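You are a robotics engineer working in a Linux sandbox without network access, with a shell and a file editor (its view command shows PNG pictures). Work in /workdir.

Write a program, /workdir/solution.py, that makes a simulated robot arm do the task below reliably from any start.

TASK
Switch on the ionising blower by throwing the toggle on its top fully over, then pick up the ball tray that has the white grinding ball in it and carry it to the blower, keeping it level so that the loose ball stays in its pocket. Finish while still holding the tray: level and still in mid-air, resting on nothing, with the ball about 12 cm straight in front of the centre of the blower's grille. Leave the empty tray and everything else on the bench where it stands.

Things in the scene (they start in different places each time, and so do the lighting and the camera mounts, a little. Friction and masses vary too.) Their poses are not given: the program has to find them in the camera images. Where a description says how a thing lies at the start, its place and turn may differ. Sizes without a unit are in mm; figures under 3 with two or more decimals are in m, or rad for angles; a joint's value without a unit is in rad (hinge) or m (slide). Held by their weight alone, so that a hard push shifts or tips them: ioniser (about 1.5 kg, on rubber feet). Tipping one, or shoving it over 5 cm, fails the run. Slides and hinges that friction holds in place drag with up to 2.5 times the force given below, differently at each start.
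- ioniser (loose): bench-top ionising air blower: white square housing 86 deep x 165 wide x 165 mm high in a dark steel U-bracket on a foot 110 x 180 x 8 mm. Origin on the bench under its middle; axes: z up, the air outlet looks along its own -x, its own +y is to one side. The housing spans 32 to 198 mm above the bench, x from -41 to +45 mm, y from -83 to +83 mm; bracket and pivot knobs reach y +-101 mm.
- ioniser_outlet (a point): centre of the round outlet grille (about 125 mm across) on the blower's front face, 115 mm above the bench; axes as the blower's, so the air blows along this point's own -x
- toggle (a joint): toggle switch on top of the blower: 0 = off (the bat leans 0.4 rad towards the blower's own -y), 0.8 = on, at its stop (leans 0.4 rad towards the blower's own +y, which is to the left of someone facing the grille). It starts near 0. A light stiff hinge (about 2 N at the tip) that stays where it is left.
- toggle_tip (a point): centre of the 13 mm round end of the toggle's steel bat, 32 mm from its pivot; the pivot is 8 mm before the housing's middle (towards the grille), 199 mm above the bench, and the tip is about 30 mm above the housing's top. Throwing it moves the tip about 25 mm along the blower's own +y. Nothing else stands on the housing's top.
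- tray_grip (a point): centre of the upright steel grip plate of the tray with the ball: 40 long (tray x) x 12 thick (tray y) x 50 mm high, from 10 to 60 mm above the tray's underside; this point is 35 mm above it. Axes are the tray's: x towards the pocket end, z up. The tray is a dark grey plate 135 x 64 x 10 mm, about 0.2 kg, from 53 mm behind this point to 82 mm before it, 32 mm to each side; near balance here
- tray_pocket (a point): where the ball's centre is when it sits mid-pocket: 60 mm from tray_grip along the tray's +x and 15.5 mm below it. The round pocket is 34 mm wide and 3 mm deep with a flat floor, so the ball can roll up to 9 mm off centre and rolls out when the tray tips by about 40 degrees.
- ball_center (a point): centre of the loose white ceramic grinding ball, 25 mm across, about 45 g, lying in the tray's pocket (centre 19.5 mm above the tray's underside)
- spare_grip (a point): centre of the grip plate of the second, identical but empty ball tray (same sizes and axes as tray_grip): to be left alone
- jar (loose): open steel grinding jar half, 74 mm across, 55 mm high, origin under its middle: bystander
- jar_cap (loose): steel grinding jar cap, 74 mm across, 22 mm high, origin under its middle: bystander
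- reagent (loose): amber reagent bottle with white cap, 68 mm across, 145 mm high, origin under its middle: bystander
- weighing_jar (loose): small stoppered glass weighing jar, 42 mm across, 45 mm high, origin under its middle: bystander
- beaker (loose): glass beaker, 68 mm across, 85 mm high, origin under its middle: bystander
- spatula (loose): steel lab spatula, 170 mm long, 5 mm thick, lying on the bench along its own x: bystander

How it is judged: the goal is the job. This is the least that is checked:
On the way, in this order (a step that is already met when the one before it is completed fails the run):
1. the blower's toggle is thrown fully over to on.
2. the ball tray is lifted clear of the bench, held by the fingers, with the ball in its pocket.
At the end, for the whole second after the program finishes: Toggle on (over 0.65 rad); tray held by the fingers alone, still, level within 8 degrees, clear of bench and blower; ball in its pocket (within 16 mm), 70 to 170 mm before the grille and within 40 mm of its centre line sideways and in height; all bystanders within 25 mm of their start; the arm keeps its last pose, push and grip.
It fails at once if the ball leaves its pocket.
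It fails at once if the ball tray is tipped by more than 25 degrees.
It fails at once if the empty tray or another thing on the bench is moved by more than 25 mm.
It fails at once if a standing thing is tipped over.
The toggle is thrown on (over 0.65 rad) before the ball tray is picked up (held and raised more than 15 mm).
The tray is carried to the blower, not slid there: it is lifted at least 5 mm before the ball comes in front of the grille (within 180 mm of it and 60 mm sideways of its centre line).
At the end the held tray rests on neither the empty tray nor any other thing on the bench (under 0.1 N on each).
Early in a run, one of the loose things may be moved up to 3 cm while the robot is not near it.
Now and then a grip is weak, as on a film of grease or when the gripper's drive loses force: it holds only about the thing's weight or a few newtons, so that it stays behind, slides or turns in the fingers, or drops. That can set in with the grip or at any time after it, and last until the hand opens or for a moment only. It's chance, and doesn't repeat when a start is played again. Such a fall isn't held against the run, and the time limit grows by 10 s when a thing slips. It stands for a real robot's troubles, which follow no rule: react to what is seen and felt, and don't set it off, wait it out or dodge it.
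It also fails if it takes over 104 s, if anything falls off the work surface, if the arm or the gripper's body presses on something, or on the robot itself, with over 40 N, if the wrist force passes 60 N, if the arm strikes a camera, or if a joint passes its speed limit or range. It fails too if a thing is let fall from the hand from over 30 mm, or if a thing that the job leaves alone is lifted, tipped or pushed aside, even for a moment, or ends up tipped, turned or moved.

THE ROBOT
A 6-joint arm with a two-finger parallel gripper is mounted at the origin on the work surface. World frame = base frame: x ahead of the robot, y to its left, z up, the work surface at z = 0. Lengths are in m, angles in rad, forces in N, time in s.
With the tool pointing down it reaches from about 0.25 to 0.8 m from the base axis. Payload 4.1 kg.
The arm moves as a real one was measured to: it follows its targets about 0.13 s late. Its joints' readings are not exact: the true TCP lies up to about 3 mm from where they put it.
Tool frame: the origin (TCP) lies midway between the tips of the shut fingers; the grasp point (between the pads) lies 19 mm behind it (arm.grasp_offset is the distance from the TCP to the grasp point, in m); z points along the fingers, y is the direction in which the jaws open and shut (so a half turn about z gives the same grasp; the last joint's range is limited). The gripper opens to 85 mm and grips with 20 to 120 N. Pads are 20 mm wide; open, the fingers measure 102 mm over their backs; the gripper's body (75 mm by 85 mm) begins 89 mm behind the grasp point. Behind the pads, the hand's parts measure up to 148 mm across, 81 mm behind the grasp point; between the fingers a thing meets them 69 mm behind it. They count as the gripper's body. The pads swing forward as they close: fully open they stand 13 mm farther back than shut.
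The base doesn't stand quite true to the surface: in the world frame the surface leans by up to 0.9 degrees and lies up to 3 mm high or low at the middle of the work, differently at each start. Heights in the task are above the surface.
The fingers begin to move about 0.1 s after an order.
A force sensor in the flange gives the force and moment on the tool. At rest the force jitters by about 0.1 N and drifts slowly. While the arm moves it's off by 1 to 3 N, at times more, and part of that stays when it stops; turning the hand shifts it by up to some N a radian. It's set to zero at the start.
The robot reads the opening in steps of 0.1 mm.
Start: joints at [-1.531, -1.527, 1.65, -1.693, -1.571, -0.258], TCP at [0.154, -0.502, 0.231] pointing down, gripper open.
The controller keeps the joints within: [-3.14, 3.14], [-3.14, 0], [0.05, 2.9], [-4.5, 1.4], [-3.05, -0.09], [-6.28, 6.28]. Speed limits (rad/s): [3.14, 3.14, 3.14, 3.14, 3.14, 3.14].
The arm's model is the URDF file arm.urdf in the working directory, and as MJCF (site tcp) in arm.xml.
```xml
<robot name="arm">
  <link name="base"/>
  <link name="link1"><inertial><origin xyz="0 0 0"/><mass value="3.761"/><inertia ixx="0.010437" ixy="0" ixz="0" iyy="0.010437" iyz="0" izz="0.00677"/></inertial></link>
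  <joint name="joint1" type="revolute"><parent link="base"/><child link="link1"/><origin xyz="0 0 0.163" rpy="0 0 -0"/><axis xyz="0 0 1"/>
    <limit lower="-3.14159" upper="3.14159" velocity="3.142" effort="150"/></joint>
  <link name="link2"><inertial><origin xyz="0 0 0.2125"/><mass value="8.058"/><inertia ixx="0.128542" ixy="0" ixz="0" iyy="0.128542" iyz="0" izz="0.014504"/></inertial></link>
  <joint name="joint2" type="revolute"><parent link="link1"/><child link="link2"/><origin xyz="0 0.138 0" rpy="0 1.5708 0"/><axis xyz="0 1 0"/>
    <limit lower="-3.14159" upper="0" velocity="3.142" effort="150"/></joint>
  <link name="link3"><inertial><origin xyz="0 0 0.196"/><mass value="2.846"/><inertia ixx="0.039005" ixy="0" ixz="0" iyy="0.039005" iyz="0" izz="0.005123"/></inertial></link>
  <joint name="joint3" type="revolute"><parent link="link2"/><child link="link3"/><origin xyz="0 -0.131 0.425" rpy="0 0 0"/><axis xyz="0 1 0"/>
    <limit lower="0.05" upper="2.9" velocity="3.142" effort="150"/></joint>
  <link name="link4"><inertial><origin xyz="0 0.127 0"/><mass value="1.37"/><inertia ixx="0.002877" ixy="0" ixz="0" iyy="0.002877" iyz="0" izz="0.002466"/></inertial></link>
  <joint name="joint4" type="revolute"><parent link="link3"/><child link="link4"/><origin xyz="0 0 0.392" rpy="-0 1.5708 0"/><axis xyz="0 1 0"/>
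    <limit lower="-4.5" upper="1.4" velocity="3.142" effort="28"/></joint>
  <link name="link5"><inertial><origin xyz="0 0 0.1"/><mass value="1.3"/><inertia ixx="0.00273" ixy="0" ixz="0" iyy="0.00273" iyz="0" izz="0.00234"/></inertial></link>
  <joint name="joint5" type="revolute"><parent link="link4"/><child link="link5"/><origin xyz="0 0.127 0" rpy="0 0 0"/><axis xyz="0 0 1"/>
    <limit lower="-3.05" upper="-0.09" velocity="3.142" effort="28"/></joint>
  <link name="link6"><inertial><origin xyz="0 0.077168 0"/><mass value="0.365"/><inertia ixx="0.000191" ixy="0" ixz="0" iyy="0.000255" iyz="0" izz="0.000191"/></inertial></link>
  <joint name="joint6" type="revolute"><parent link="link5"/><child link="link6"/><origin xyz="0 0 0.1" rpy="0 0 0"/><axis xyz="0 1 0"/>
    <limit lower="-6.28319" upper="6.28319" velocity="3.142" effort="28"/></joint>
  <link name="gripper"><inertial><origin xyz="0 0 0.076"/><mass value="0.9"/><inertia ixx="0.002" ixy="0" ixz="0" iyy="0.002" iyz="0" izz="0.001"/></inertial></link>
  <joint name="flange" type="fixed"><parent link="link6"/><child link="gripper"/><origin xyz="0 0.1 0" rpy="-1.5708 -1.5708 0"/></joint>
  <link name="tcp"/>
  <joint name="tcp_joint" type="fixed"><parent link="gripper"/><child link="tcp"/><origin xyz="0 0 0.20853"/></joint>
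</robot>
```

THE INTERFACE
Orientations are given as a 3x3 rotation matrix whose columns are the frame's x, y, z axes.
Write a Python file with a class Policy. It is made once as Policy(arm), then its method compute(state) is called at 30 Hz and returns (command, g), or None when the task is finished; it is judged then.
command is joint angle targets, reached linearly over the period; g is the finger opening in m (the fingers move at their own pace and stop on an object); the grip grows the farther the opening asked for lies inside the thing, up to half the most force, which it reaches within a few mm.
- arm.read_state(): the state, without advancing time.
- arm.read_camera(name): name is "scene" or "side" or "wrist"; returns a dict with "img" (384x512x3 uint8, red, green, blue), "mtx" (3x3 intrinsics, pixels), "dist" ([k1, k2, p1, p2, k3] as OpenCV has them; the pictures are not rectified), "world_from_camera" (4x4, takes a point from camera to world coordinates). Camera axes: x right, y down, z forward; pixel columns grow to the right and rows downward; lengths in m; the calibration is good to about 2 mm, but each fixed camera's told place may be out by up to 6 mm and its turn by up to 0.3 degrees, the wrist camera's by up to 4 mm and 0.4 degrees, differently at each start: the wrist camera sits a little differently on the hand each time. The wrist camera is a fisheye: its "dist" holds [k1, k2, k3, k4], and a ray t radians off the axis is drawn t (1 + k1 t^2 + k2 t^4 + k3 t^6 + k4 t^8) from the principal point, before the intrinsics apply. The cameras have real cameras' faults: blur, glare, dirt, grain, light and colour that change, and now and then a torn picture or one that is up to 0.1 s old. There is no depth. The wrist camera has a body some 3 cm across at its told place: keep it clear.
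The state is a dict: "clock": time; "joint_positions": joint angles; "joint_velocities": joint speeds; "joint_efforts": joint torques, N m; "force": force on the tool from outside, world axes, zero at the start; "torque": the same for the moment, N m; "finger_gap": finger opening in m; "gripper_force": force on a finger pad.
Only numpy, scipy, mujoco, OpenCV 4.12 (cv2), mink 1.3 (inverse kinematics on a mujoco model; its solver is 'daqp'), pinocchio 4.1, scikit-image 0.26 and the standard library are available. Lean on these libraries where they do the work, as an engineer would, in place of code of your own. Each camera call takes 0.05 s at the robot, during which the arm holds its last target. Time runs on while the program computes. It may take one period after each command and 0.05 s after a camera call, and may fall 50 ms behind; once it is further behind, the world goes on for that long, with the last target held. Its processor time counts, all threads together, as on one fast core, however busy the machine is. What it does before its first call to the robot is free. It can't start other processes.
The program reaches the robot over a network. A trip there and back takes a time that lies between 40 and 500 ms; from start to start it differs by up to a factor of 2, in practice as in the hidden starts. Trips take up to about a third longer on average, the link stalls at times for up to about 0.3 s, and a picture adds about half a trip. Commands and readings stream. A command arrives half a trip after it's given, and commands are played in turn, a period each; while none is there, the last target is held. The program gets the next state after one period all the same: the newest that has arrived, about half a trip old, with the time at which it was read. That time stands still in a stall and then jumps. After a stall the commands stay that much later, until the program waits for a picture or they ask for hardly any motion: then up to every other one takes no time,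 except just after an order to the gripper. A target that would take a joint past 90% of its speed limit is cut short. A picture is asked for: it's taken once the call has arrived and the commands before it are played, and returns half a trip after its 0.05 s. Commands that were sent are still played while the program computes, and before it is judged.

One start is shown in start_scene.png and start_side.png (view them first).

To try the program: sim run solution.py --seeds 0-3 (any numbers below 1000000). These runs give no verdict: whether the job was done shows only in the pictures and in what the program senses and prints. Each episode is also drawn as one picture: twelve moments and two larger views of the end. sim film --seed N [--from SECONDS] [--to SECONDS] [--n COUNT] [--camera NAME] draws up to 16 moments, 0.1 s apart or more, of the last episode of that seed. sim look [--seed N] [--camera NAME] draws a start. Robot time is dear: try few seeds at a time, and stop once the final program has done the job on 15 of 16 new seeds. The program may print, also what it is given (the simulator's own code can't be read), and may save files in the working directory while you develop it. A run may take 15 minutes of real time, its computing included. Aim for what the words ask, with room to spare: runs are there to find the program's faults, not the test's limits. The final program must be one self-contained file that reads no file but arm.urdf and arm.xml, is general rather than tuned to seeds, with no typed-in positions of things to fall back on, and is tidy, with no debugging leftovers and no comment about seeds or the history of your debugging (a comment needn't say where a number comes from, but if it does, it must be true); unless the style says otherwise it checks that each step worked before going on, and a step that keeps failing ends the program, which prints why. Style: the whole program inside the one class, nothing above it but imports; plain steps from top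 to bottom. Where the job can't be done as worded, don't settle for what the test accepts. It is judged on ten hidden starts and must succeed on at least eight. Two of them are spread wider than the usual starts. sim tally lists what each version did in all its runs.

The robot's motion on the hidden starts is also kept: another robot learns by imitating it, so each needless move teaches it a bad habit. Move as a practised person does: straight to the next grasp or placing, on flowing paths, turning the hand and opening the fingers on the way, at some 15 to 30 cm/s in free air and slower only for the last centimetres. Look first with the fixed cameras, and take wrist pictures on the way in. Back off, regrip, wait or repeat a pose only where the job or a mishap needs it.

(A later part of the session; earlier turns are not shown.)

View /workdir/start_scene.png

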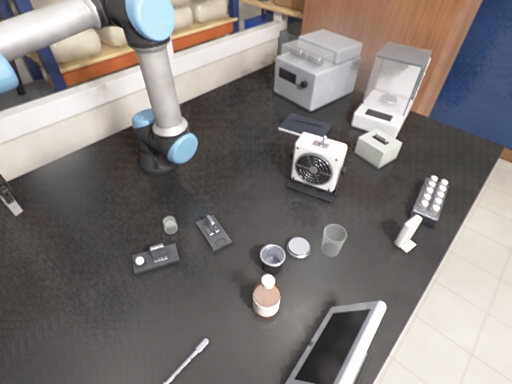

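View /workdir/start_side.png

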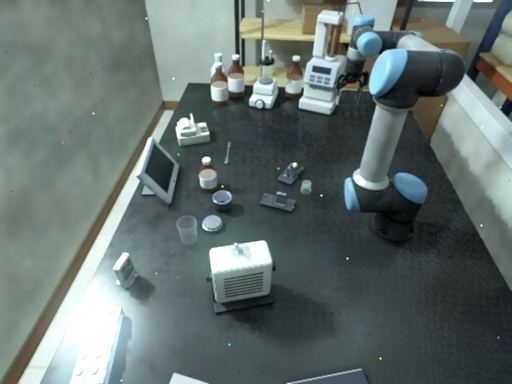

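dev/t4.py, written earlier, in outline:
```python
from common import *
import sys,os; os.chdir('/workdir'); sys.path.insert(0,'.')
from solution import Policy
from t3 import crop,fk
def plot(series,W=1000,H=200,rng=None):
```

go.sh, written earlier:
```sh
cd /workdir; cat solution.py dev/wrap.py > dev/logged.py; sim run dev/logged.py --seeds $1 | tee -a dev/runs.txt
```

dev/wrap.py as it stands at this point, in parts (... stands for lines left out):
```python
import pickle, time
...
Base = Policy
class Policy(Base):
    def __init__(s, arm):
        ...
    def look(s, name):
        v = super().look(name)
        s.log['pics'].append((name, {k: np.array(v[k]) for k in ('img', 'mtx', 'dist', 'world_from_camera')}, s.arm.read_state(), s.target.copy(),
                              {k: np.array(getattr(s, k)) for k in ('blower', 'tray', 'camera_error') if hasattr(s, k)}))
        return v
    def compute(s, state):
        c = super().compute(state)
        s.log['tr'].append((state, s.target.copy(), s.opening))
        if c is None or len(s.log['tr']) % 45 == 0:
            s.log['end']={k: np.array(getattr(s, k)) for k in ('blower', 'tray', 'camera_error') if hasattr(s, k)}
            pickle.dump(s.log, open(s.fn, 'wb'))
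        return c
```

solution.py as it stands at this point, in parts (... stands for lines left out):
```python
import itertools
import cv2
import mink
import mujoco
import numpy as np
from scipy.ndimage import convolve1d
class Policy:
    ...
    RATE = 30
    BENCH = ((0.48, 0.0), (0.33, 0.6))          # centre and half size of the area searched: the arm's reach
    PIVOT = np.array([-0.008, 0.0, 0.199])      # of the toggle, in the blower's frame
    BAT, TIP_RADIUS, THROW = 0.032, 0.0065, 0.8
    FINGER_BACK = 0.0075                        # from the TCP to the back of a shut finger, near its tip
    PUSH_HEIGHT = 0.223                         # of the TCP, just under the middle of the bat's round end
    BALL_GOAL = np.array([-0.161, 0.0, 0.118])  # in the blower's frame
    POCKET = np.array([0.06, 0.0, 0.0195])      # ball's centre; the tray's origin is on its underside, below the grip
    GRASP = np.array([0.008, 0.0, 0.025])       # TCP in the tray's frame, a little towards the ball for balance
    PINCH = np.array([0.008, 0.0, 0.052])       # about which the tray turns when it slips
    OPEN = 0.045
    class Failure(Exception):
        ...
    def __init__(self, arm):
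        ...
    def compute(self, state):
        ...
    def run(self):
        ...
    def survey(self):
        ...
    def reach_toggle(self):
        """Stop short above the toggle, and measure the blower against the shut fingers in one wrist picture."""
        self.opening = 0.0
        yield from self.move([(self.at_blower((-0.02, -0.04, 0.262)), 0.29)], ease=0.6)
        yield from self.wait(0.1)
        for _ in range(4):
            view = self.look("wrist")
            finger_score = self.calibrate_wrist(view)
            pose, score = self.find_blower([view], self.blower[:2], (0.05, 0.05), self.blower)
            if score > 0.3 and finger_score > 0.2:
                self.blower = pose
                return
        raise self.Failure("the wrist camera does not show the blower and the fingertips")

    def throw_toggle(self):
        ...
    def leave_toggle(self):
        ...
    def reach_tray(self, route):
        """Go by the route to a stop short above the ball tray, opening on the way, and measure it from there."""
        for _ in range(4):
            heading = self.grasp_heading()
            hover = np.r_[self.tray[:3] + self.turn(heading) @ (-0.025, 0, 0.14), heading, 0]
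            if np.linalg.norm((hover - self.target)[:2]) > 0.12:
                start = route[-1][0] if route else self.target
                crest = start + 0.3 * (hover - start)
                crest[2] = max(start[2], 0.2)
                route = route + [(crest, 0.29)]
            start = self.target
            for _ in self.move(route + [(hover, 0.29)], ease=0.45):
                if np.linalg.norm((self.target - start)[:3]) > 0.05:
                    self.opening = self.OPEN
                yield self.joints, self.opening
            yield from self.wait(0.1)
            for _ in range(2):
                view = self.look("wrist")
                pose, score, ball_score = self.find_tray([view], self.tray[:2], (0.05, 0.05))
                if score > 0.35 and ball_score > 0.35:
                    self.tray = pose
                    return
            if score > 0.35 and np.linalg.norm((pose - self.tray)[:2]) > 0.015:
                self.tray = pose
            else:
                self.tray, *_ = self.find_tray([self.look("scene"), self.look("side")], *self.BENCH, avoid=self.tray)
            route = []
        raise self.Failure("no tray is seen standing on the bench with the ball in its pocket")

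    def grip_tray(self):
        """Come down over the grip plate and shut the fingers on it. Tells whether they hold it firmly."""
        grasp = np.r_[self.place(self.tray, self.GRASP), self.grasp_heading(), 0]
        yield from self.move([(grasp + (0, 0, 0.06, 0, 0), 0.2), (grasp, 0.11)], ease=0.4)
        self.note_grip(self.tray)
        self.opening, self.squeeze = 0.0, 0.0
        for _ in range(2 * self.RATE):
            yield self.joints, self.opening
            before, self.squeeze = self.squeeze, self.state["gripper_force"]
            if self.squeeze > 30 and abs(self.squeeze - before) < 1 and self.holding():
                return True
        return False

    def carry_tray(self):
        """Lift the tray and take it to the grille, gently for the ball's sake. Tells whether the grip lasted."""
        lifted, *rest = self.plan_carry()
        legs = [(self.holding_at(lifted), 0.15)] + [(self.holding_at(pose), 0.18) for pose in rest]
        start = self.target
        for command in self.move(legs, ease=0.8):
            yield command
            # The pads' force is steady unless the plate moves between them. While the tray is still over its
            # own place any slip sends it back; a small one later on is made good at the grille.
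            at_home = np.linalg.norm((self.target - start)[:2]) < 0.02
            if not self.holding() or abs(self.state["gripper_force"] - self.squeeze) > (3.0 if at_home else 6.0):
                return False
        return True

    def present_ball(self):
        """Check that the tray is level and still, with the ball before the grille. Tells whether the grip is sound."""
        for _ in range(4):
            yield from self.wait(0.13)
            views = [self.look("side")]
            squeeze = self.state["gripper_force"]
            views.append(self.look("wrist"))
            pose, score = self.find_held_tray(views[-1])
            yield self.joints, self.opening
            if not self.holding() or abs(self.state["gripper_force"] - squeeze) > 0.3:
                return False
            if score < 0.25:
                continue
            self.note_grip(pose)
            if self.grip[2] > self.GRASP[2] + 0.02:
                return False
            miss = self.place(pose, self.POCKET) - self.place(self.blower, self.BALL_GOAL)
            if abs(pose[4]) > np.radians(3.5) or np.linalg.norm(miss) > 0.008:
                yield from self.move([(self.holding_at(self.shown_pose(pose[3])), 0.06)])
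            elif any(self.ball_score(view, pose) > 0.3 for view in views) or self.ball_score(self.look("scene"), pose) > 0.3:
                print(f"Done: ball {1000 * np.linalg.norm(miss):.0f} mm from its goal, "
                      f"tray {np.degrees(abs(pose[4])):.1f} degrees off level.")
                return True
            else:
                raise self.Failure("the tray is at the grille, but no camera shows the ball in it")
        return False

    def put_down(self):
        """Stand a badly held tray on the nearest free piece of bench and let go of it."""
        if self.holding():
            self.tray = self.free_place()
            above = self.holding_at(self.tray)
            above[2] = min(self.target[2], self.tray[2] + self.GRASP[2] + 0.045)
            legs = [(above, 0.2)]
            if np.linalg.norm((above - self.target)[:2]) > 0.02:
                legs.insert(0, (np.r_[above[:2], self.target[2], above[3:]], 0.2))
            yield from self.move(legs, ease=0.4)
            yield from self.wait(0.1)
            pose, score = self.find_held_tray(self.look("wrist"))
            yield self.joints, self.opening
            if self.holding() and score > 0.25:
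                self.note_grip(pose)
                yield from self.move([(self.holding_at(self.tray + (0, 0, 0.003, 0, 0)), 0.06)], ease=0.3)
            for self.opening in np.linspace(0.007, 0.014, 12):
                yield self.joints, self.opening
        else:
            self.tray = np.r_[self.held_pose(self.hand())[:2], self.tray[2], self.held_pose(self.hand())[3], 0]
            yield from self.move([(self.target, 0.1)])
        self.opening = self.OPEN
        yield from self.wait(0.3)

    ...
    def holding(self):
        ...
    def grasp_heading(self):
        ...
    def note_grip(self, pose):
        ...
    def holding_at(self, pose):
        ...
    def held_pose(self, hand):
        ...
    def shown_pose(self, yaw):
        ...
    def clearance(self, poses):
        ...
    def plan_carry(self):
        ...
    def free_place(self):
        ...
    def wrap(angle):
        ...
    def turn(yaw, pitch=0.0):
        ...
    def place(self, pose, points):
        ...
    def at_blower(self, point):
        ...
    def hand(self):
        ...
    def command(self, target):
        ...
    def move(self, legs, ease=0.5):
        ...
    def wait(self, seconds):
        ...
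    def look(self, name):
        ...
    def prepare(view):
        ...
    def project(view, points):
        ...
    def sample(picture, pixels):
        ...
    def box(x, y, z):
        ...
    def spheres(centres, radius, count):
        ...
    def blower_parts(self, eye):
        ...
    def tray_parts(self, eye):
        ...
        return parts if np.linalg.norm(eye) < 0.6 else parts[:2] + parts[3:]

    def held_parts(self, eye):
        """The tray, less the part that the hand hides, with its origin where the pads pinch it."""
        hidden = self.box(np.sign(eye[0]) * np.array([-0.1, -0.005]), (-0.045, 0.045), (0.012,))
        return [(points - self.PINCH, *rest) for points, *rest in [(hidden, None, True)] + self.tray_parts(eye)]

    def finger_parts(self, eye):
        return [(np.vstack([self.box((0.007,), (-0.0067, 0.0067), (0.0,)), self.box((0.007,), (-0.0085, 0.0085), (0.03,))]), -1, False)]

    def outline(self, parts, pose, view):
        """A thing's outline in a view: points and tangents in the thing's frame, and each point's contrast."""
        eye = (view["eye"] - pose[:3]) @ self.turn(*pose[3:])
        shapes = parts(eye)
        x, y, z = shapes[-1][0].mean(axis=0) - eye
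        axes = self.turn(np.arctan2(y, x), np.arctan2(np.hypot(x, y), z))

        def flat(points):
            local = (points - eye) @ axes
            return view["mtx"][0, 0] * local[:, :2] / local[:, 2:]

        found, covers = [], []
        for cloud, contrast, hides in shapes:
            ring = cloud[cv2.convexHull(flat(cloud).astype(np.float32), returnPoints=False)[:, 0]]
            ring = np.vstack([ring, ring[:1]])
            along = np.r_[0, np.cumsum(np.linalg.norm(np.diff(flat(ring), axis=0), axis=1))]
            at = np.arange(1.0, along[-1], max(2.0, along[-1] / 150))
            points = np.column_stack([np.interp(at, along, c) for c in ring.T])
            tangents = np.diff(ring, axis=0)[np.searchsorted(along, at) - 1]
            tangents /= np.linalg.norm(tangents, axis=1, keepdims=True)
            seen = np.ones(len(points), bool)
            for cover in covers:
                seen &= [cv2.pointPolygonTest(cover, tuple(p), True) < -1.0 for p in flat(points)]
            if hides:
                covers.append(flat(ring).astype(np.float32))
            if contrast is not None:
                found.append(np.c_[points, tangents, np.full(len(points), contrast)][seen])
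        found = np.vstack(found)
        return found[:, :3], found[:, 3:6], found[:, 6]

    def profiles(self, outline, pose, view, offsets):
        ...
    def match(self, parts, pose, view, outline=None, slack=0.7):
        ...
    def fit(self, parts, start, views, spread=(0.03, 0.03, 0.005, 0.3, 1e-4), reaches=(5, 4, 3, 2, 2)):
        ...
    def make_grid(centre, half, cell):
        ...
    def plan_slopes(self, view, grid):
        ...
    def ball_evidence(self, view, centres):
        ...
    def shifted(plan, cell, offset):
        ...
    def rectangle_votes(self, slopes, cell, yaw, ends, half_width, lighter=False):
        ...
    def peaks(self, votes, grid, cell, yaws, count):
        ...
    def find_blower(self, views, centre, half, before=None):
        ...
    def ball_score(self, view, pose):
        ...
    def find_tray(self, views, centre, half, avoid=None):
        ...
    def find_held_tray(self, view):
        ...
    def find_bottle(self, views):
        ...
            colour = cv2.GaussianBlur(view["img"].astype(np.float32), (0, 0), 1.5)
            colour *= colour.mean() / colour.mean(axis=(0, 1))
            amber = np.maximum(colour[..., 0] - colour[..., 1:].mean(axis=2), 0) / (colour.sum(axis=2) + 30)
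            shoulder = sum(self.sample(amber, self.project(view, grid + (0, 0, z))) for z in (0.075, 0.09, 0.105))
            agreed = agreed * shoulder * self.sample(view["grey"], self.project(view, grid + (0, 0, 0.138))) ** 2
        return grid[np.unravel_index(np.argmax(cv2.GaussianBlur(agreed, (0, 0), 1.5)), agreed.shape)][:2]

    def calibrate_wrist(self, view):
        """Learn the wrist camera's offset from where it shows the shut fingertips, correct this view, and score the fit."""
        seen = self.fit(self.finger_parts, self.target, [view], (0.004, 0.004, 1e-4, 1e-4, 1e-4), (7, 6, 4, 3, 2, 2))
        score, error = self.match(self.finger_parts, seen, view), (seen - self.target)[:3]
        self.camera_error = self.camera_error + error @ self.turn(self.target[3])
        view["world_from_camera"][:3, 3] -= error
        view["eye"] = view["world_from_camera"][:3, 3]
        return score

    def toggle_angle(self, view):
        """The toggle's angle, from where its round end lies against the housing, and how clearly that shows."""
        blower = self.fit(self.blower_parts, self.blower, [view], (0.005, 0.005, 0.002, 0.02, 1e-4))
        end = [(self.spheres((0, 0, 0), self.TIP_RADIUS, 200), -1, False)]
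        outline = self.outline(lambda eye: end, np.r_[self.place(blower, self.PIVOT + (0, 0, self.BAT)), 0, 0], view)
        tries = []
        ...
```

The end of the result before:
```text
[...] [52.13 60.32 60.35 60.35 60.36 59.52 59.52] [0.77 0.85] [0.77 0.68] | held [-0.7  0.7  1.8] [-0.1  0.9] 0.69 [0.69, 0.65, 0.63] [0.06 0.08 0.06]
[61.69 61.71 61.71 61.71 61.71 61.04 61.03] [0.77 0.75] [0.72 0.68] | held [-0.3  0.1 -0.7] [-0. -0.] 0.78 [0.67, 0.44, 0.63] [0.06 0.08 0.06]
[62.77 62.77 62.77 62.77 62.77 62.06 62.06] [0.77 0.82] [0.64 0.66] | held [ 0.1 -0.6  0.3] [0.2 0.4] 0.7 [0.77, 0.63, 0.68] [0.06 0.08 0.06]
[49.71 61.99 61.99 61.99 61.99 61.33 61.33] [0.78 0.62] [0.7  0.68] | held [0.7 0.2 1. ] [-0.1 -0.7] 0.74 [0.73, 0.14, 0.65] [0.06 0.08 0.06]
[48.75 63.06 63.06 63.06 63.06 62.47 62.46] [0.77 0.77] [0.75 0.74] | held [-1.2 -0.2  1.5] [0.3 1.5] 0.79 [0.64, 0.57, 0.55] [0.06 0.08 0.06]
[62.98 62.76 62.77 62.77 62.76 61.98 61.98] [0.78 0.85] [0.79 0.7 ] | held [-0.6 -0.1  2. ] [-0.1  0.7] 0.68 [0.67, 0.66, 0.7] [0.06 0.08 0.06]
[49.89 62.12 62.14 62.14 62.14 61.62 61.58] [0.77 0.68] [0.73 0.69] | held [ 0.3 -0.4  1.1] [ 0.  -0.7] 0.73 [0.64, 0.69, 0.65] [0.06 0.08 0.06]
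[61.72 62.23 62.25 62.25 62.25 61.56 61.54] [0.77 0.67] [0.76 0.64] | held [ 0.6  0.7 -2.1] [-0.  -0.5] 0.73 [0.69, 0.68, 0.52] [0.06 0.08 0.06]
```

```bash
cd /workdir; python - <<'E'
s=open('solution.py').read()
a=s.index("        start = self.target\n        for command in self.move(legs, ease=0.8)"); b=s.index("    def present_ball")
s=s[:a]+'''        start, squeeze, change = self.target, self.state["gripper_force"], 0.0
        for command in self.move(legs, ease=0.8):
            yield command
            # The pads' force changes by about 1 N as the load comes on, and after that only if the plate moves.
            # While the tray is over its own place any slip sends it back; a small one later is made good at the grille.
            change += abs(self.state["gripper_force"] - squeeze)
            squeeze = self.state["gripper_force"]
            at_home = np.linalg.norm((self.target - start)[:2]) < 0.02
            if not self.holding() or change > (3.0 if at_home else 6.0):
                return False
        return True

'''+s[b:]
s=s.replace('''        self.opening, self.squeeze = 0.0, 0.0
''','''        self.opening, squeeze = 0.0, 0.0
''').replace('''            before, self.squeeze = self.squeeze, self.state["gripper_force"]
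            if self.squeeze > 30 and abs(self.squeeze - before) < 1 and self.holding():''','''            before, squeeze = squeeze, self.state["gripper_force"]
            if squeeze > 40 and 0 < abs(squeeze - before) < 1 and self.holding():''')
s=s.replace("if squeeze > 40 and 0 < abs(squeeze - before) < 1 and self.holding():","if squeeze > 55 and self.holding():").replace('''            before, squeeze = squeeze, self.state["gripper_force"]
            if squeeze > 55''','''            if self.state["gripper_force"] > 50''').replace("self.opening, squeeze = 0.0, 0.0","self.opening = 0.0")
s=s.replace('''        start, squeeze, change = self.target, self.state["gripper_force"], 0.0
''','''        start, squeeze, change = self.target, self.state["gripper_force"], 0.0
''')
# let the squeeze settle: two different readings above the threshold
s=s.replace('''        self.opening = 0.0
        for _ in range(2 * self.RATE):
            yield self.joints, self.opening
            if self.state["gripper_force"] > 50 and self.holding():
                return True''','''        self.opening = 0.0
        for _ in range(2 * self.RATE):
            before = self.state
            yield self.joints, self.opening
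            if before["gripper_force"] > 30 and self.state["clock"] > before["clock"] + 0.015 and self.holding():
                return True''')
open('solution.py','w').write(s)
w=open('dev/wrap.py').read()
w=w.replace("    def compute(s, state):",'''    def calibrate_wrist(s, v):
        r=super().calibrate_wrist(v); print('cal %.2f'%r, s.camera_error*1000); return r
    def find_blower(s,*a):
        r=super().find_blower(*a); print('blower',r[0][:4],'%.2f'%r[1]); return r
    def find_tray(s,*a,**k):
        r=super().find_tray(*a,**k); print('tray',r[0][:4],'%.2f %.2f'%r[1:]); return r
    def toggle_angle(s,v):
        r=super().toggle_angle(v); print('toggle %.3f %.2f'%r); return r
    def find_held_tray(s,v):
        r=super().find_held_tray(v); e=s.held_pose(s.target)
        F=np.array([x[0]['gripper_force'] for x in s.log['tr'][-200:] if x[0]['gripper_force']>30])
        print('held',((r[0]-e)[:3]@s.turn(e[3])*1000).round(1),np.degrees(r[0][4]).round(1),'%.2f'%r[1],'dF %.2f'%np.abs(np.diff(F[1:])).sum()); return r
    def plan_carry(s):
        r=super().plan_carry(); print('plan bulge %.3f turn %.2f clear %.3f'%(np.linalg.norm((r[1]-(r[0]+r[2])/2)[:2]),r[2][3]-r[0][3],s.clearance(np.linspace(r[0],r[1],15)).min())); return r
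    def compute(s, state):''')
open('dev/wrap.py','w').write(w)
E
bash dev/go.sh 16-27 | grep -v drawn
```

```text
seed 16: ran (19.7 s, 0.61 s of it while the program computed)
  peaks (forces smoothed over 0.04 s; joint_speed as a share of its limit): {'wrist_N': 5.29, 'joint_speed': 0.39}
  printed:
    data/run_1799214596908805816.pkl
    blower [0.5626 0.3066 0.0051 1.6414] 0.76
    tray [ 0.5174 -0.2387 -0.0008  2.9372] 0.65 0.65
    cal 0.41 [-1.3526  0.2021  0.0004]
    blower [0.5481 0.2988 0.0024 1.6213] 0.81
    toggle 0.785 0.64
    tray [ 0.5149 -0.2397  0.0049  2.933 ] 0.74 0.70
    plan bulge 0.000 turn -0.31 clear 0.087
    held [-0.4  0.   2.7] 0.4 0.73 dF 0.70
    Done: ball 2 mm from its goal, tray 0.4 degrees off level.
seed 17: ran (16.91 s, 0.7 s of it while the program computed)
  peaks (forces smoothed over 0.04 s; joint_speed as a share of its limit): {'wrist_N': 8.44, 'joint_speed': 0.27}
  printed:
    data/run_1799214596886245310.pkl
    blower [0.6258 0.2897 0.0083 1.6411] 0.74
    tray [ 0.4673 -0.0307  0.0009  0.5519] 0.64 0.63
    cal 0.43 [ 3.041   0.2094 -0.0007]
    blower [0.6249 0.2785 0.006  1.6345] 0.60
    toggle 0.815 0.84
    tray [ 0.4666 -0.0243  0.003   0.5365] 0.73 0.73
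    plan bulge 0.000 turn 0.10 clear 0.114
    held [-1.3  0.5  0.1] 1.5 0.72 dF 1.07
    Done: ball 2 mm from its goal, tray 1.5 degrees off level.
seed 18: ran (19.25 s, 0.71 s of it while the program computed)
  peaks (forces smoothed over 0.04 s; joint_speed as a share of its limit): {'wrist_N': 5.95, 'joint_speed': 0.32}
  printed:
    data/run_1799214596844307200.pkl
    blower [ 0.4414  0.2671 -0.0009  1.4607] 0.76
    tray [ 0.4709 -0.0798 -0.0041  5.0077] 0.52 0.66
    cal 0.39 [-1.3268 -0.7472  0.0002]
    blower [0.4427 0.2969 0.0045 1.4507] 0.61
    toggle 0.815 0.59
    tray [ 0.4687 -0.0801  0.0035  5.0011] 0.73 0.69
    plan bulge 0.000 turn 1.73 clear 0.157
    held [-3.6  0.2 -4.8] 4.1 0.65 dF 47.06
    held [-0.2  0.1 -0.2] 0.3 0.65 dF 47.12
    Done: ball 0 mm from its goal, tray 0.3 degrees off level.
seed 19: ran (19.5 s, 0.71 s of it while the program computed)
  peaks (forces smoothed over 0.04 s; joint_speed as a share of its limit): {'wrist_N': 4.71, 'joint_speed': 0.32}
  printed:
    data/run_1799214596842970709.pkl
    blower [0.4906 0.3754 0.0048 1.427 ] 0.59
    tray [ 0.5441 -0.1422 -0.0005  1.6279] 0.51 0.66
    cal 0.37 [ 1.5641  1.3579 -0.0002]
    blower [0.5046 0.3923 0.0018 1.4327] 0.74
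    toggle 0.785 0.78
    tray [ 0.5494 -0.1397 -0.0009  1.6131] 0.75 0.73
    plan bulge 0.000 turn 0.00 clear 0.099
    held [-0.5 -0.3  1. ] 0.5 0.78 dF 0.82
    Done: ball 1 mm from its goal, tray 0.5 degrees off level.
seed 20: ran (19.18 s, 0.71 s of it while the program computed)
  peaks (forces smoothed over 0.04 s; joint_speed as a share of its limit): {'wrist_N': 5.52, 'joint_speed': 0.34}
  printed:
    data/run_1799214613790594621.pkl
    blower [ 0.4497  0.3626 -0.0034  1.7377] 0.76
    tray [ 0.4274 -0.2098  0.0026  5.6054] 0.56 0.70
    cal 0.43 [ 1.2765 -0.4061 -0.0004]
    blower [ 0.4422  0.3485 -0.0017  1.7341] 0.76
    toggle 0.800 0.77
    tray [ 0.4237 -0.2014  0.0028  5.6063] 0.77 0.71
    plan bulge 0.000 turn 1.41 clear 0.175
    held [-0.   0.4  2. ] 0.4 0.62 dF 0.82
    Done: ball 2 mm from its goal, tray 0.4 degrees off level.
seed 21: ran (30.5 s, 0.93 s of it while the program computed)
  peaks (forces smoothed over 0.04 s; joint_speed as a share of its limit): {'wrist_N': 7.5, 'joint_speed': 0.29}
  printed:
    data/run_1799214615253947387.pkl
    blower [0.5571 0.3168 0.002  1.4702] 0.71
    tray [ 0.5047 -0.1352 -0.0001  0.3011] 0.70 0.71
    cal 0.45 [ 2.6169 -0.697  -0.0007]
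    blower [ 0.5768  0.2925 -0.0003  1.4463] 0.63
    toggle 0.770 0.75
    tray [ 0.5112 -0.1346  0.0033  0.297 ] 0.72 0.68
    plan bulge 0.000 turn 0.15 clear 0.112
    The grip did not hold: taking the tray afresh.
    held [-3.   0.1  1.2] 3.5 0.71 dF 34.67
    tray [ 0.511  -0.1335  0.0036  0.296 ] 0.73 0.68
    plan bulge 0.000 turn 0.15 clear 0.113
    The grip did not hold: taking the tray afresh.
    held [-0.4  0.   1.5] 0.7 0.66 dF 132.01
    tray [ 0.5107 -0.1321  0.0037  0.2954] 0.74 0.68
    plan bulge 0.000 turn 0.15 clear 0.114
    held [-0.7  0.2  1.5] 1.1 0.73 dF 67.38
    Done: ball 0 mm from its goal, tray 1.1 degrees off level.
seed 22: ran (17.75 s, 0.67 s of it while the program computed)
  peaks (forces smoothed over 0.04 s; joint_speed as a share of its limit): {'wrist_N': 5.2, 'joint_speed': 0.28}
  printed:
    data/run_1799214617176243402.pkl
    blower [ 0.5997  0.33   -0.0011  1.8259] 0.80
    tray [ 0.5327  0.0282 -0.0002  3.8422] 0.78 0.68
    cal 0.45 [ 0.9484 -1.1781 -0.0005]
    blower [ 0.6177  0.3253 -0.0054  1.8189] 0.65
    toggle 0.785 0.66
    tray [ 0.537   0.0314 -0.0019  3.847 ] 0.80 0.70
    plan bulge 0.000 turn -1.03 clear 0.099
    held [0.1 0.2 0.1] -0.3 0.66 dF 0.77
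    Done: ball 1 mm from its goal, tray 0.3 degrees off level.
seed 23: ran (18.81 s, 0.7 s of it while the program computed)
  peaks (forces smoothed over 0.04 s; joint_speed as a share of its limit): {'wrist_N': 5.28, 'joint_speed': 0.33}
  printed:
    data/run_1799214617920317604.pkl
    blower [0.4242 0.2592 0.0041 1.4778] 0.80
    tray [ 0.4497 -0.3161  0.0036  4.8999] 0.66 0.62
    cal 0.34 [-0.7793 -0.9731  0.0001]
    blower [0.4344 0.2436 0.0038 1.469 ] 0.76
    toggle 0.800 0.91
    tray [ 0.4529 -0.3149  0.007   4.9113] 0.70 0.49
    plan bulge 0.000 turn 1.84 clear 0.177
    held [0.2 0.4 0.3] -0.1 0.75 dF 0.75
    Done: ball 1 mm from its goal, tray 0.1 degrees off level.
seed 24: ran (21.8 s, 0.68 s of it while the program computed)
  peaks (forces smoothed over 0.04 s; joint_speed as a share of its limit): {'wrist_N': 6.87, 'joint_speed': 0.37}
  printed:
    data/run_1799214633154591091.pkl
    blower [0.4334 0.4212 0.0042 1.7281] 0.76
    tray [ 0.525  -0.3857  0.0016  3.1387] 0.72 0.70
    cal 0.42 [ 4.7613  2.6652 -0.0011]
    blower [0.42   0.4023 0.0032 1.7289] 0.64
    toggle 0.830 0.83
    tray [ 0.5227 -0.3825 -0.0028  3.1392] 0.68 0.45
    plan bulge 0.000 turn -1.41 clear 0.159
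    held [ 1.1 -0.3  0.9] -0.5 0.52 dF 0.95
    Done: ball 2 mm from its goal, tray 0.5 degrees off level.
seed 25: ran (19.64 s, 0.57 s of it while the program computed)
  peaks (forces smoothed over 0.04 s; joint_speed as a share of its limit): {'wrist_N': 6.9, 'joint_speed': 0.3}
  printed:
    data/run_1799214636676356360.pkl
    blower [ 0.455   0.2784 -0.0038  1.6435] 0.82
    tray [ 0.5171 -0.4315 -0.0028  4.3654] 0.65 0.65
    cal 0.27 [0.0361 2.0216 0.    ]
    blower [ 0.4719  0.2721 -0.0006  1.6365] 0.74
    toggle 0.770 0.72
    tray [ 0.5226 -0.424   0.0026  4.3799] 0.73 0.71
    plan bulge 0.000 turn -1.74 clear 0.157
    held [1.  0.5 1.3] -1.5 0.66 dF 0.73
    Done: ball 3 mm from its goal, tray 1.5 degrees off level.
seed 26: ran (17.44 s, 0.6 s of it while the program computed)
  peaks (forces smoothed over 0.04 s; joint_speed as a share of its limit): {'wrist_N': 6.57, 'joint_speed': 0.27}
  printed:
    data/run_1799214636699536886.pkl
    blower [ 0.5076  0.3494 -0.0019  1.8681] 0.82
    tray [ 0.4308 -0.004  -0.0005  0.9681] 0.71 0.63
    cal 0.40 [-1.8457  0.9213  0.0003]
    blower [ 0.5226  0.3657 -0.0033  1.8554] 0.67
    toggle 0.800 0.74
    tray [ 0.4299 -0.0011 -0.0005  0.9623] 0.75 0.68
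    plan bulge 0.000 turn 0.00 clear 0.130
    held [-2.1  0.3  0.4] 2.0 0.73 dF 0.86
    Done: ball 2 mm from its goal, tray 2.0 degrees off level.
seed 27: ran (21.84 s, 0.69 s of it while the program computed)
  peaks (forces smoothed over 0.04 s; joint_speed as a share of its limit): {'wrist_N': 6.45, 'joint_speed': 0.36}
  printed:
    data/run_1799214649882006695.pkl
    blower [0.5113 0.4359 0.0051 1.6091] 0.82
    tray [ 0.4442 -0.3666 -0.0024  3.0482] 0.62 0.68
    cal 0.41 [ 2.6768 -3.1377 -0.0009]
    blower [0.5249 0.4138 0.0041 1.6099] 0.81
    toggle 0.815 0.66
    tray [ 0.4485 -0.3674 -0.0023  3.0539] 0.76 0.67
    plan bulge 0.000 turn -1.44 clear 0.117
    held [ 1.9 -0.2  1.2] -1.5 0.70 dF 1.09
    Done: ball 3 mm from its goal, tray 1.5 degrees off level.
12 run
```

```bash
cd /workdir/dev; cat > t11.py <<'E'
from t4 import *
for f in sys.argv[1:]:
    r=pickle.load(open(f,'rb')); print(f); last=None
    for s,tg,op in r['tr']:
        if s['clock']>9 and (last is None or abs(s['gripper_force']-last)>.03):
            last=s['gripper_force']; print('  %.2f F %.2f gap %.1f fz %.1f z %.1f cmd z %.1f op %.0f'%(s['clock'],last,s['finger_gap']*1e3,s['force'][2],fk(s['joint_positions'])[2,3]*1e3,tg[2]*1e3,op*1e3))
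E
python t11.py data/run_1799214596844307200.pkl data/run_1799214615253947387.pkl; sim film --seed 21 --from 13 --to 27 --n 16 --camera side
```

```text
data/run_1799214596844307200.pkl
  9.06 F 0.00 gap 45.0 fz -0.0 z 215.7 cmd z 165.0 op 45
  11.82 F 8.53 gap 11.7 fz 3.9 z 28.5 cmd z 28.5 op 0
  11.86 F 62.61 gap 8.9 fz 5.5 z 28.8 cmd z 28.5 op 0
  11.90 F 62.53 gap 8.9 fz 4.9 z 28.8 cmd z 28.5 op 0
  12.26 F 62.32 gap 8.9 fz 2.4 z 28.8 cmd z 38.1 op 0
  12.29 F 62.21 gap 8.9 fz 1.0 z 28.9 cmd z 40.8 op 0
  12.32 F 61.99 gap 8.9 fz -0.9 z 29.0 cmd z 43.9 op 0
  12.36 F 61.85 gap 8.9 fz -1.9 z 29.1 cmd z 47.3 op 0
  15.20 F 61.55 gap 8.9 fz -1.8 z 127.9 cmd z 128.0 op 0
  15.23 F 60.76 gap 8.9 fz -1.7 z 127.9 cmd z 128.0 op 0
  15.27 F 15.29 gap 11.3 fz -1.9 z 127.9 cmd z 128.0 op 0
  15.30 F 40.95 gap 9.4 fz -2.6 z 127.9 cmd z 128.0 op 0
  15.32 F 66.36 gap 8.3 fz -2.0 z 127.8 cmd z 128.0 op 0
  16.33 F 66.39 gap 8.3 fz -1.3 z 127.8 cmd z 128.9 op 0
data/run_1799214615253947387.pkl
  9.01 F 0.00 gap 4.8 fz -0.4 z 240.4 cmd z 246.2 op 45
  12.82 F 62.45 gap 9.2 fz 7.3 z 28.6 cmd z 28.3 op 0
  12.85 F 61.99 gap 9.2 fz 4.6 z 28.6 cmd z 28.3 op 0
  12.99 F 62.06 gap 9.2 fz 4.7 z 28.6 cmd z 28.9 op 0
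  13.25 F 50.09 gap 9.8 fz 2.8 z 28.6 cmd z 39.8 op 0
  13.29 F 49.76 gap 9.8 fz 1.6 z 28.6 cmd z 40.7 op 0
  13.32 F 48.87 gap 9.8 fz 0.0 z 28.6 cmd z 41.1 op 0
  13.35 F 48.59 gap 9.8 fz -1.5 z 28.6 cmd z 41.0 op 0
  13.37 F 48.55 gap 9.8 fz -2.0 z 28.7 cmd z 40.6 op 0
  13.40 F 48.44 gap 9.8 fz -1.9 z 28.9 cmd z 40.1 op 0
  13.46 F 48.06 gap 9.8 fz -2.7 z 29.9 cmd z 39.5 op 0
  13.48 F 47.80 gap 9.8 fz -3.0 z 30.5 cmd z 39.0 op 0
  13.51 F 47.46 gap 9.8 fz -3.0 z 31.3 cmd z 38.6 op 0
  13.54 F 46.90 gap 9.8 fz -2.4 z 32.6 cmd z 38.2 op 0
  13.57 F 66.24 gap 8.8 fz -2.3 z 34.1 cmd z 38.0 op 0
  13.78 F 66.33 gap 8.8 fz -2.4 z 40.2 cmd z 37.9 op 0
  15.12 F 66.50 gap 8.8 fz -0.9 z 30.9 cmd z 30.7 op 12
  15.15 F 66.66 gap 8.8 fz 0.9 z 30.8 cmd z 30.7 op 13
  15.17 F 66.71 gap 8.8 fz 1.2 z 30.8 cmd z 30.7 op 13
  15.20 F 66.76 gap 8.8 fz 1.6 z 30.8 cmd z 30.7 op 14
  15.28 F 66.80 gap 8.8 fz 1.9 z 30.8 cmd z 30.7 op 45
  15.34 F 60.14 gap 9.2 fz 1.5 z 30.7 cmd z 30.7 op 45
  15.38 F 43.55 gap 10.0 fz 1.7 z 30.7 cmd z 30.7 op 45
  15.42 F 31.50 gap 10.6 fz 1.3 z 30.7 cmd z 30.7 op 45
  15.46 F 15.33 gap 11.3 fz 0.4 z 30.7 cmd z 30.7 op 45
  15.49 F 2.62 gap 11.9 fz -1.6 z 30.7 cmd z 30.7 op 45
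  15.53 F 0.00 gap 12.5 fz 0.3 z 30.7 cmd z 30.7 op 45
  19.12 F 5.64 gap 11.7 fz 9.4 z 28.7 cmd z 28.6 op 0
  19.15 F 61.60 gap 9.2 fz 2.2 z 29.0 cmd z 28.6 op 0
  19.18 F 61.85 gap 9.2 fz 4.1 z 29.0 cmd z 28.7 op 0
  19.32 F 61.96 gap 9.2 fz 4.3 z 28.9 cmd z 29.2 op 0
  19.38 F 30.92 gap 10.7 fz -0.3 z 28.9 cmd z 29.4 op 0
  19.42 F 12.05 gap 11.4 fz 1.6 z 28.8 cmd z 29.5 op 0
  19.45 F 4.41 gap 11.8 fz 1.4 z 28.7 cmd z 29.6 op 0
  19.70 F 4.37 gap 11.8 fz 0.4 z 28.9 cmd z 29.2 op 0
  19.73 F 4.34 gap 11.8 fz 0.4 z 29.1 cmd z 29.2 op 0
  19.81 F 4.30 gap 11.8 fz 0.7 z 29.4 cmd z 29.2 op 0
  19.92 F 4.34 gap 11.8 fz 1.0 z 29.5 cmd z 29.2 op 0
  20.43 F 4.44 gap 11.8 fz 1.0 z 29.2 cmd z 29.2 op 0
  21.19 F 65.74 gap 8.8 fz 0.7 z 30.5 cmd z 30.2 op 45
  21.23 F 65.85 gap 8.8 fz 2.1 z 30.4 cmd z 30.2 op 45
  21.26 F 62.97 gap 8.9 fz 0.9 z 30.4 cmd z 30.2 op 45
  21.29 F 54.61 gap 9.4 fz 0.5 z 30.4 cmd z 30.2 op 45
  21.32 F 43.06 gap 10.0 fz -0.0 z 30.3 cmd z 30.2 op 45
  21.36 F 31.07 gap 10.6 fz -0.5 z 30.3 cmd z 30.2 op 45
  21.38 F 24.24 gap 10.8 fz -0.2 z 30.2 cmd z 30.2 op 45
  21.42 F 11.91 gap 11.4 fz -0.6 z 30.2 cmd z 30.2 op 45
  21.46 F 0.00 gap 12.4 fz -0.2 z 30.2 cmd z 30.2 op 45
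  25.06 F 62.36 gap 9.2 fz 6.8 z 29.0 cmd z 28.7 op 0
  25.09 F 61.83 gap 9.2 fz 3.8 z 29.0 cmd z 28.7 op 0
  25.49 F 61.74 gap 9.2 fz 2.1 z 29.0 cmd z 41.0 op 0
  25.52 F 61.53 gap 9.2 fz 1.3 z 29.0 cmd z 44.1 op 0
  25.55 F 61.29 gap 9.2 fz -0.8 z 29.1 cmd z 47.5 op 0
  25.57 F 61.19 gap 9.2 fz -2.1 z 29.1 cmd z 51.3 op 0
  25.61 F 61.16 gap 9.2 fz -2.4 z 29.3 cmd z 55.4 op 0
picture: /workdir/dev/pics/part_0_21.png
```

View /workdir/dev/pics/part_0_21.png

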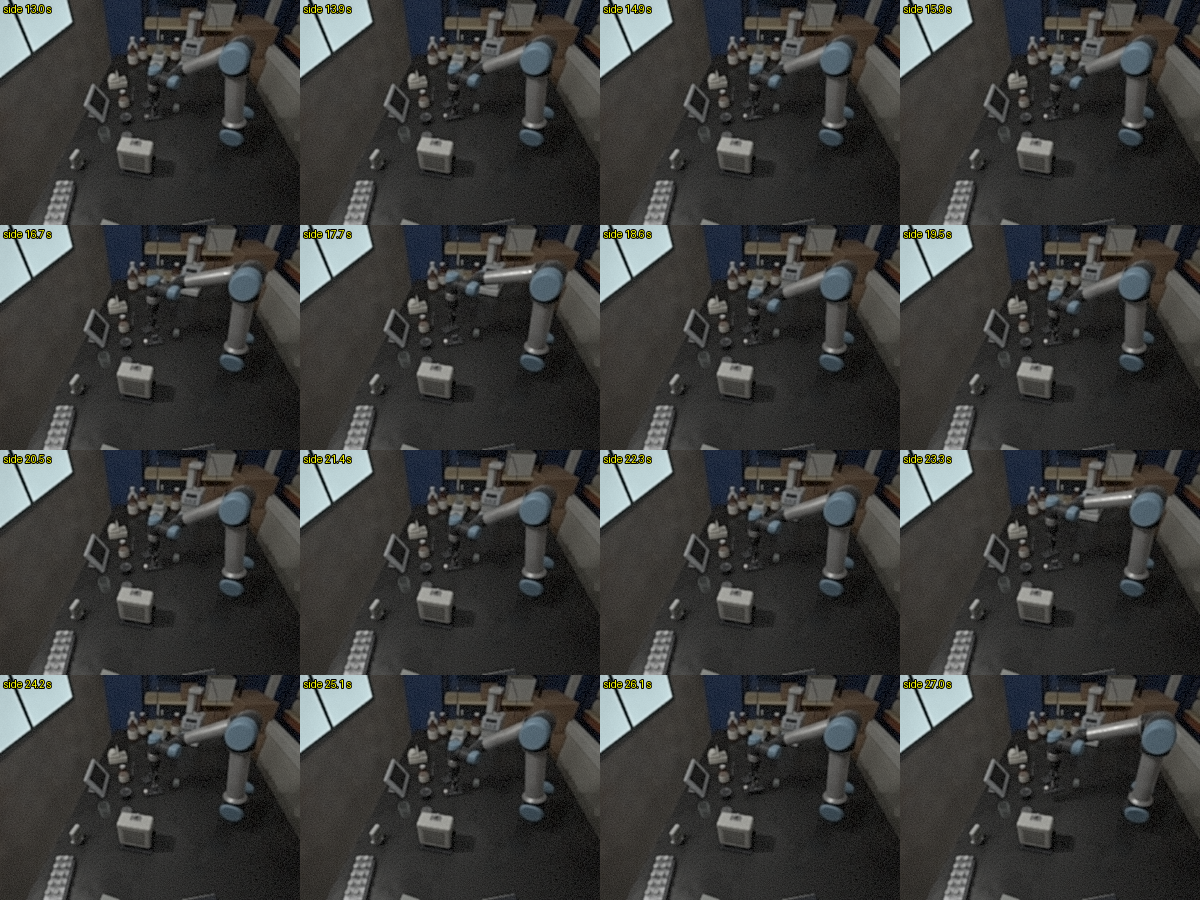

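```bash
cd /workdir; python - <<'E'
s=open('solution.py').read()
a=s.index("    def present_ball"); b=s.index("    def put_down")
s=s[:a]+'''    def present_ball(self):
        """Check that the tray is level and still, with the ball before the grille. Tells whether the grip is sound."""
        for _ in range(4):
            yield from self.wait(0.13)
            pose, score = self.find_held_tray(self.look("wrist"))
            yield self.joints, self.opening
            squeeze = self.state["gripper_force"]
            if not self.holding() or squeeze < 40:
                return False
            if score < 0.25:
                continue
            self.note_grip(pose)
            if self.grip[2] > self.GRASP[2] + 0.02:
                return False
            miss = np.linalg.norm(self.place(pose, self.POCKET) - self.place(self.blower, self.BALL_GOAL))
            if abs(pose[4]) > np.radians(3.5) or miss > 0.008:
                yield from self.move([(self.holding_at(self.shown_pose(pose[3])), 0.06)])
                continue
            if not any(self.ball_score(self.look(name), pose) > 0.3 for name in ("side", "scene", "wrist")):
                raise self.Failure("the tray is at the grille, but no camera shows the ball in it")
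            yield self.joints, self.opening
            if abs(self.state["gripper_force"] - squeeze) < 0.3:
                print(f"Done: pocket {1000 * miss:.0f} mm from its goal, tray {np.degrees(abs(pose[4])):.1f} degrees off level.")
                return True
        return False

'''+s[b:]
s=s.replace("np.linspace(0.007, 0.014, 12)","np.linspace(0.009, 0.013, 9)")
s=s.replace('''            self.tray = np.r_[self.held_pose(self.hand())[:2], self.tray[2], self.held_pose(self.hand())[3], 0]
            yield from self.move([(self.target, 0.1)])''','''            lost = self.held_pose(self.hand())
            self.tray = np.r_[lost[:2], self.tray[2], lost[3], 0]
            yield from self.move([(self.target, 0.1)])''')
s=s.replace('''"""Stand a badly held tray on the nearest free piece of bench and let go of it."""''','''"""Stand a badly held tray on the nearest free piece of bench, or note where it was lost, and open the hand."""''')
s=s.replace('''            finger_score = self.calibrate_wrist(view)
''','''            self.calibrate_wrist(view)
''').replace("if score > 0.3 and finger_score > 0.2:","if score > 0.3:").replace("does not show the blower and the fingertips","does not show the blower")
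a=s.index("    def finger_parts("); b=s.index("    def outline(")
s=s[:a]+'''    def finger_parts(self, eye):
        """The shut fingertips' side that faces the wrist camera, in the hand's frame."""
        side = np.vstack([self.box((0.008,), (-0.0067, 0.0067), (0.0,)), self.box((0.008,), (-0.0085, 0.0085), (0.03,))])
        return [(self.box((0.008,), (-0.02, 0.02), (0.028, 0.04)), None, True), (side, -1, False)]

'''+s[b:]
a=s.index("    def calibrate_wrist("); b=s.index("    def toggle_angle(")
s=s[:a]+'''    def calibrate_wrist(self, view):
        """If a view shows the shut fingertips clearly, learn the wrist camera's offset from them and correct it."""
        seen = self.fit(self.finger_parts, self.target, [view], (0.004, 0.004, 1e-4, 1e-4, 1e-4), (7, 6, 4, 3, 2, 2))
        if self.match(self.finger_parts, seen, view) > 0.3:
            error = (seen - self.target)[:3]
            self.camera_error = self.camera_error + error @ self.turn(self.target[3])
            view["world_from_camera"][:3, 3] -= error
            view["eye"] = view["world_from_camera"][:3, 3]

'''+s[b:]
open('solution.py','w').write(s)
w=open('dev/wrap.py').read()
w=w.replace("r=super().calibrate_wrist(v); print('cal %.2f'%r, s.camera_error*1000); return r","super().calibrate_wrist(v); print('cal %.2f'%s.match(s.finger_parts,s.target,v), s.camera_error*1000)")
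w=w.replace("    def plan_carry(s):",'''    def free_place(s):
        r=super().free_place(); print('free',r[:4],'from',s.target[:3],'home',s.tray[:2]); return r
    def plan_carry(s):''')
open('dev/wrap.py','w').write(w)
E
cat > dev/inj.py <<'E'

Logged = Policy
class Policy(Logged):
    t=None; over=False
    def survey(s):
        super().survey()
        if MODE=='wrong': s.tray=s.find_tray([s.look('scene'),s.look('side')],*s.BENCH,avoid=s.tray)[0]
    def compute(s, state):
        state=dict(state)
        if MODE=='fake' and s.t is not None and s.t<10: state['gripper_force']-=10
        c=super().compute(state)
        if c is None: return c
        if s.t is None and hasattr(s,'grip'):
            d=np.linalg.norm((s.target-s.tray)[:2])
            if (MODE=='behind' and s.target[2]>s.tray[2]+.03) or (MODE!='behind' and d>.13): s.t=0; print('inject',state['clock'])
        if s.t is not None:
            s.t+=1
            if s.opening>.02: s.over=True
            if MODE=='weak' and not s.over: return c[0], max(c[1],0.0111)
            if MODE=='behind' and not s.over: return c[0], max(c[1],0.0125)
        return c
E
cd dev; cat > t12.py <<'E'
from t4 import *
for r in runs()[-24:]:
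    W=[p for p in r['pics'] if p[0]=='wrist']; v=V.prepare(W[0][1]); V.target=np.r_[W[0][3],0][:5]; V.camera_error=np.zeros(3); V.calibrate_wrist(v)
    print(round(V.match(V.finger_parts,V.target,v),2),((V.camera_error-r['end']['camera_error'])*1e3).round(1)[:2],end='; ')
E
python t12.py; cd ..; for m in fake:28-29 weak:30-31 behind:32-32 wrong:33-33; do (cat solution.py dev/wrap.py; echo "MODE='${m%:*}'"; cat dev/inj.py) > dev/injected.py; echo "== $m"; sim run dev/injected.py --seeds ${m#*:} | tee -a dev/runs.txt; done
```

```text
0.94 [-1. -0.]; 0.67 [ 3.3 -0.5]; 0.77 [-1.  0.]; 0.78 [-0.8 -0.2]; 0.86 [-1.  0.]; 0.74 [-1. -0.]; 0.92 [-0.9 -0. ]; 0.83 [-1. -0.]; 0.84 [-1. -0.]; 0.93 [-0.9 -0. ]; 0.6 [-0.9 -0. ]; 0.9 [-1. -0.]; 0.78 [-1.  0.]; 0.82 [-0.9 -0. ]; 0.91 [-0.9  0. ]; 0.85 [-0.9  0. ]; 0.87 [-0.9 -0. ]; 0.91 [-0.9 -0. ]; 0.91 [-0.9 -0. ]; 0.83 [-0.9  0. ]; 0.88 [-0.6 -0.1]; 0.63 [-0.9 -0. ]; 0.77 [-1.  0.]; 0.91 [-0.9 -0. ]; == fake:28-29
seed 28: ran (29.21 s, 0.79 s of it while the program computed)
  peaks (forces smoothed over 0.04 s; joint_speed as a share of its limit): {'wrist_N': 5.78, 'joint_speed': 0.3}
  printed:
    data/run_1799214735410384670.pkl
    blower [0.5701 0.3836 0.0047 1.4212] 0.72
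    tray [ 0.4437 -0.2465  0.0014  3.9876] 0.71 0.65
    cal 0.65 [ 3.4255  0.856  -0.0008]
    blower [0.5496 0.3988 0.0013 1.4207] 0.65
    toggle 0.800 0.68
    tray [ 0.4448 -0.2483 -0.0005  3.9884] 0.72 0.67
    plan bulge 0.000 turn -1.57 clear 0.200
    inject 16.05
    The grip did not hold: taking the tray afresh.
    free [ 0.4625 -0.1156 -0.0001 -2.758 ] from [ 0.4751 -0.1186  0.1248] home [ 0.4448 -0.2483]
    held [-0.6  0.3  1. ] 0.8 0.46 dF 20.86
    tray [ 0.4618 -0.1148 -0.      3.526 ] 0.73 0.68
    plan bulge 0.000 turn -1.11 clear 0.207
    held [-0.3  0.6  1. ] -0.2 0.57 dF 1.31
    Done: pocket 1 mm from its goal, tray 0.2 degrees off level.
seed 29: ran (31.26 s, 0.73 s of it while the program computed)
  peaks (forces smoothed over 0.04 s; joint_speed as a share of its limit): {'wrist_N': 6.3, 'joint_speed': 0.4}
  printed:
    data/run_1799214735441623162.pkl
    blower [ 0.3915  0.45   -0.0104  1.5788] 0.76
    tray [ 0.3709 -0.3377 -0.0019  6.0075] 0.71 0.65
    cal 0.87 [-2.2276 -0.4953  0.0004]
    blower [ 0.3824  0.48   -0.0023  1.562 ] 0.46
    toggle 0.800 0.84
    tray [ 0.3724 -0.3333  0.006   6.0121] 0.65 0.71
    plan bulge 0.000 turn 0.83 clear 0.103
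    inject 16.775
    The grip did not hold: taking the tray afresh.
    free [ 0.4431 -0.1987  0.0045 -0.0903] from [ 0.371  -0.1994  0.1289] home [ 0.3724 -0.3333]
    held [-0.9  0.   3.4] 0.8 0.62 dF 20.89
    tray [ 0.443  -0.1978  0.0042  6.1972] 0.67 0.68
    plan bulge 0.000 turn 0.65 clear 0.139
    held [-0.3 -0.2  0.7] -0.0 0.67 dF 0.82
    Done: pocket 1 mm from its goal, tray 0.0 degrees off level.
seed 28 drawn, picture: /workdir/pics/film_90_28.png
seed 29 drawn, picture: /workdir/pics/film_90_29.png
2 run
== weak:30-31
seed 30: ran (17.67 s, 0.7 s of it while the program computed)
  peaks (forces smoothed over 0.04 s; joint_speed as a share of its limit): {'wrist_N': 4.5, 'joint_speed': 0.29}
  printed:
    data/run_1799214765998135738.pkl
    blower [ 0.4612  0.3225 -0.0034  1.7893] 0.68
    tray [0.6159 0.0317 0.0012 2.2129] 0.63 0.64
    cal 0.82 [-0.5847 -0.5893  0.0001]
    blower [ 0.4719  0.342  -0.0054  1.7822] 0.71
    toggle 0.800 0.76
    tray [ 0.6113  0.0394 -0.0013  2.213 ] 0.71 0.71
    plan bulge 0.000 turn 0.00 clear 0.121
    held [-0.  -0.5  2.1] 0.4 0.75 dF 0.75
    Done: pocket 2 mm from its goal, tray 0.4 degrees off level.
seed 31: ran (41.0 s, 0.98 s of it while the program computed)
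  peaks (forces smoothed over 0.04 s; joint_speed as a share of its limit): {'wrist_N': 5.43, 'joint_speed': 0.31}
  printed:
    data/run_1799214765922562644.pkl
    blower [0.4373 0.3511 0.0069 1.7086] 0.84
    tray [ 0.5029 -0.3581  0.0006  4.3208] 0.58 0.59
    cal 0.86 [ 2.5233 -3.263  -0.0007]
    blower [0.4232 0.3654 0.0016 1.7032] 0.61
    toggle 0.830 0.59
    tray [ 0.5079 -0.3508 -0.0004  4.3087] 0.78 0.68
    plan bulge 0.000 turn -1.61 clear 0.142
    The grip did not hold: taking the tray afresh.
    free [ 0.5079 -0.3508 -0.0004  4.3087] from [ 0.5047 -0.3581  0.0401] home [ 0.5079 -0.3508]
    held [ 0.2 -0.2 -8.5] -0.6 0.74 dF 3.76
    tray [ 0.5082 -0.3499 -0.0005  4.2993] 0.79 0.73
    plan bulge 0.000 turn -1.60 clear 0.142
    inject 21.5167
    The grip did not hold: taking the tray afresh.
    free [ 0.5051 -0.1748  0.     -2.5702] from [ 0.4984 -0.1592  0.1251] home [ 0.5082 -0.3499]
    held [ 0.3 -0.5 -2.1] -0.6 0.73 dF 57.68
    tray [ 0.5051 -0.1733  0.0001  3.7087] 0.78 0.71
    plan bulge 0.000 turn -1.01 clear 0.141
    The grip did not hold: taking the tray afresh.
    free [ 0.5051 -0.1733  0.0001  3.7087] from [ 0.4984 -0.1776  0.0607] home [ 0.5051 -0.1733]
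    held [-1.5 -0.3 -4.8] 1.5 0.75 dF 3.77
    tray [ 0.5053 -0.1712 -0.0002  3.7095] 0.74 0.71
    plan bulge 0.000 turn -1.01 clear 0.141
    held [-0.3  0.3 -2.6] 0.3 0.47 dF 0.80
    Done: pocket 3 mm from its goal, tray 0.3 degrees off level.
seed 30 drawn, picture: /workdir/pics/film_92_30.png
seed 31 drawn, picture: /workdir/pics/film_92_31.png
2 run
== behind:32-32
seed 32: ran (26.42 s, 0.88 s of it while the program computed)
  peaks (forces smoothed over 0.04 s; joint_speed as a share of its limit): {'wrist_N': 6.3, 'joint_speed': 0.38}
  printed:
    data/run_1799214805486965752.pkl
    blower [0.4174 0.2524 0.0027 1.6034] 0.71
    tray [ 0.4233 -0.0578  0.001   5.4184] 0.60 0.66
    cal 0.93 [0.0832 0.686  0.0001]
    blower [0.4459 0.2613 0.0076 1.6121] 0.37
    toggle 0.620 0.85
    toggle 0.725 0.86
    toggle 0.800 0.84
    tray [ 0.428  -0.0551  0.0017  5.4182] 0.73 0.73
    plan bulge 0.000 turn 1.48 clear 0.127
    The grip did not hold: taking the tray afresh.
    free [ 0.428  -0.0551  0.0017  5.4182] from [ 0.4331 -0.0612  0.0283] home [ 0.428  -0.0551]
    held [ 0.1 -0.1  1.2] -0.1 0.70 dF 0.16
    inject 17.0583
    tray [ 0.4288 -0.0544  0.0016  5.4121] 0.74 0.71
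    plan bulge 0.000 turn 1.48 clear 0.126
    held [-0.3  0.2  0.2] 0.3 0.76 dF 33.68
    Done: pocket 0 mm from its goal, tray 0.3 degrees off level.
seed 32 drawn, picture: /workdir/pics/film_93_32.png
1 run
== wrong:33-33
seed 33: ran (20.59 s, 0.97 s of it while the program computed)
  peaks (forces smoothed over 0.04 s; joint_speed as a share of its limit): {'wrist_N': 6.36, 'joint_speed': 0.43}
  printed:
    data/run_1799214830562061087.pkl
    blower [ 0.4696  0.3174 -0.0009  1.5847] 0.65
    tray [ 0.4583 -0.2323 -0.0034  0.5802] 0.51 0.56
    tray [ 0.4668 -0.1741 -0.0011  5.5604] 0.16 0.55
    cal 0.90 [ 4.5892 -0.1575 -0.0011]
    blower [ 0.4729  0.3382 -0.0019  1.5563] 0.37
    toggle 0.770 0.84
    tray [ 0.4571 -0.2244 -0.0006  0.4753] 0.39 0.70
    plan bulge 0.000 turn 0.08 clear 0.178
    inject 16.3
    held [-1.   0.4  1.2] 1.1 0.59 dF 1.32
    Done: pocket 1 mm from its goal, tray 1.1 degrees off level.
seed 33 drawn, picture: /workdir/pics/film_94_33.png
1 run
```

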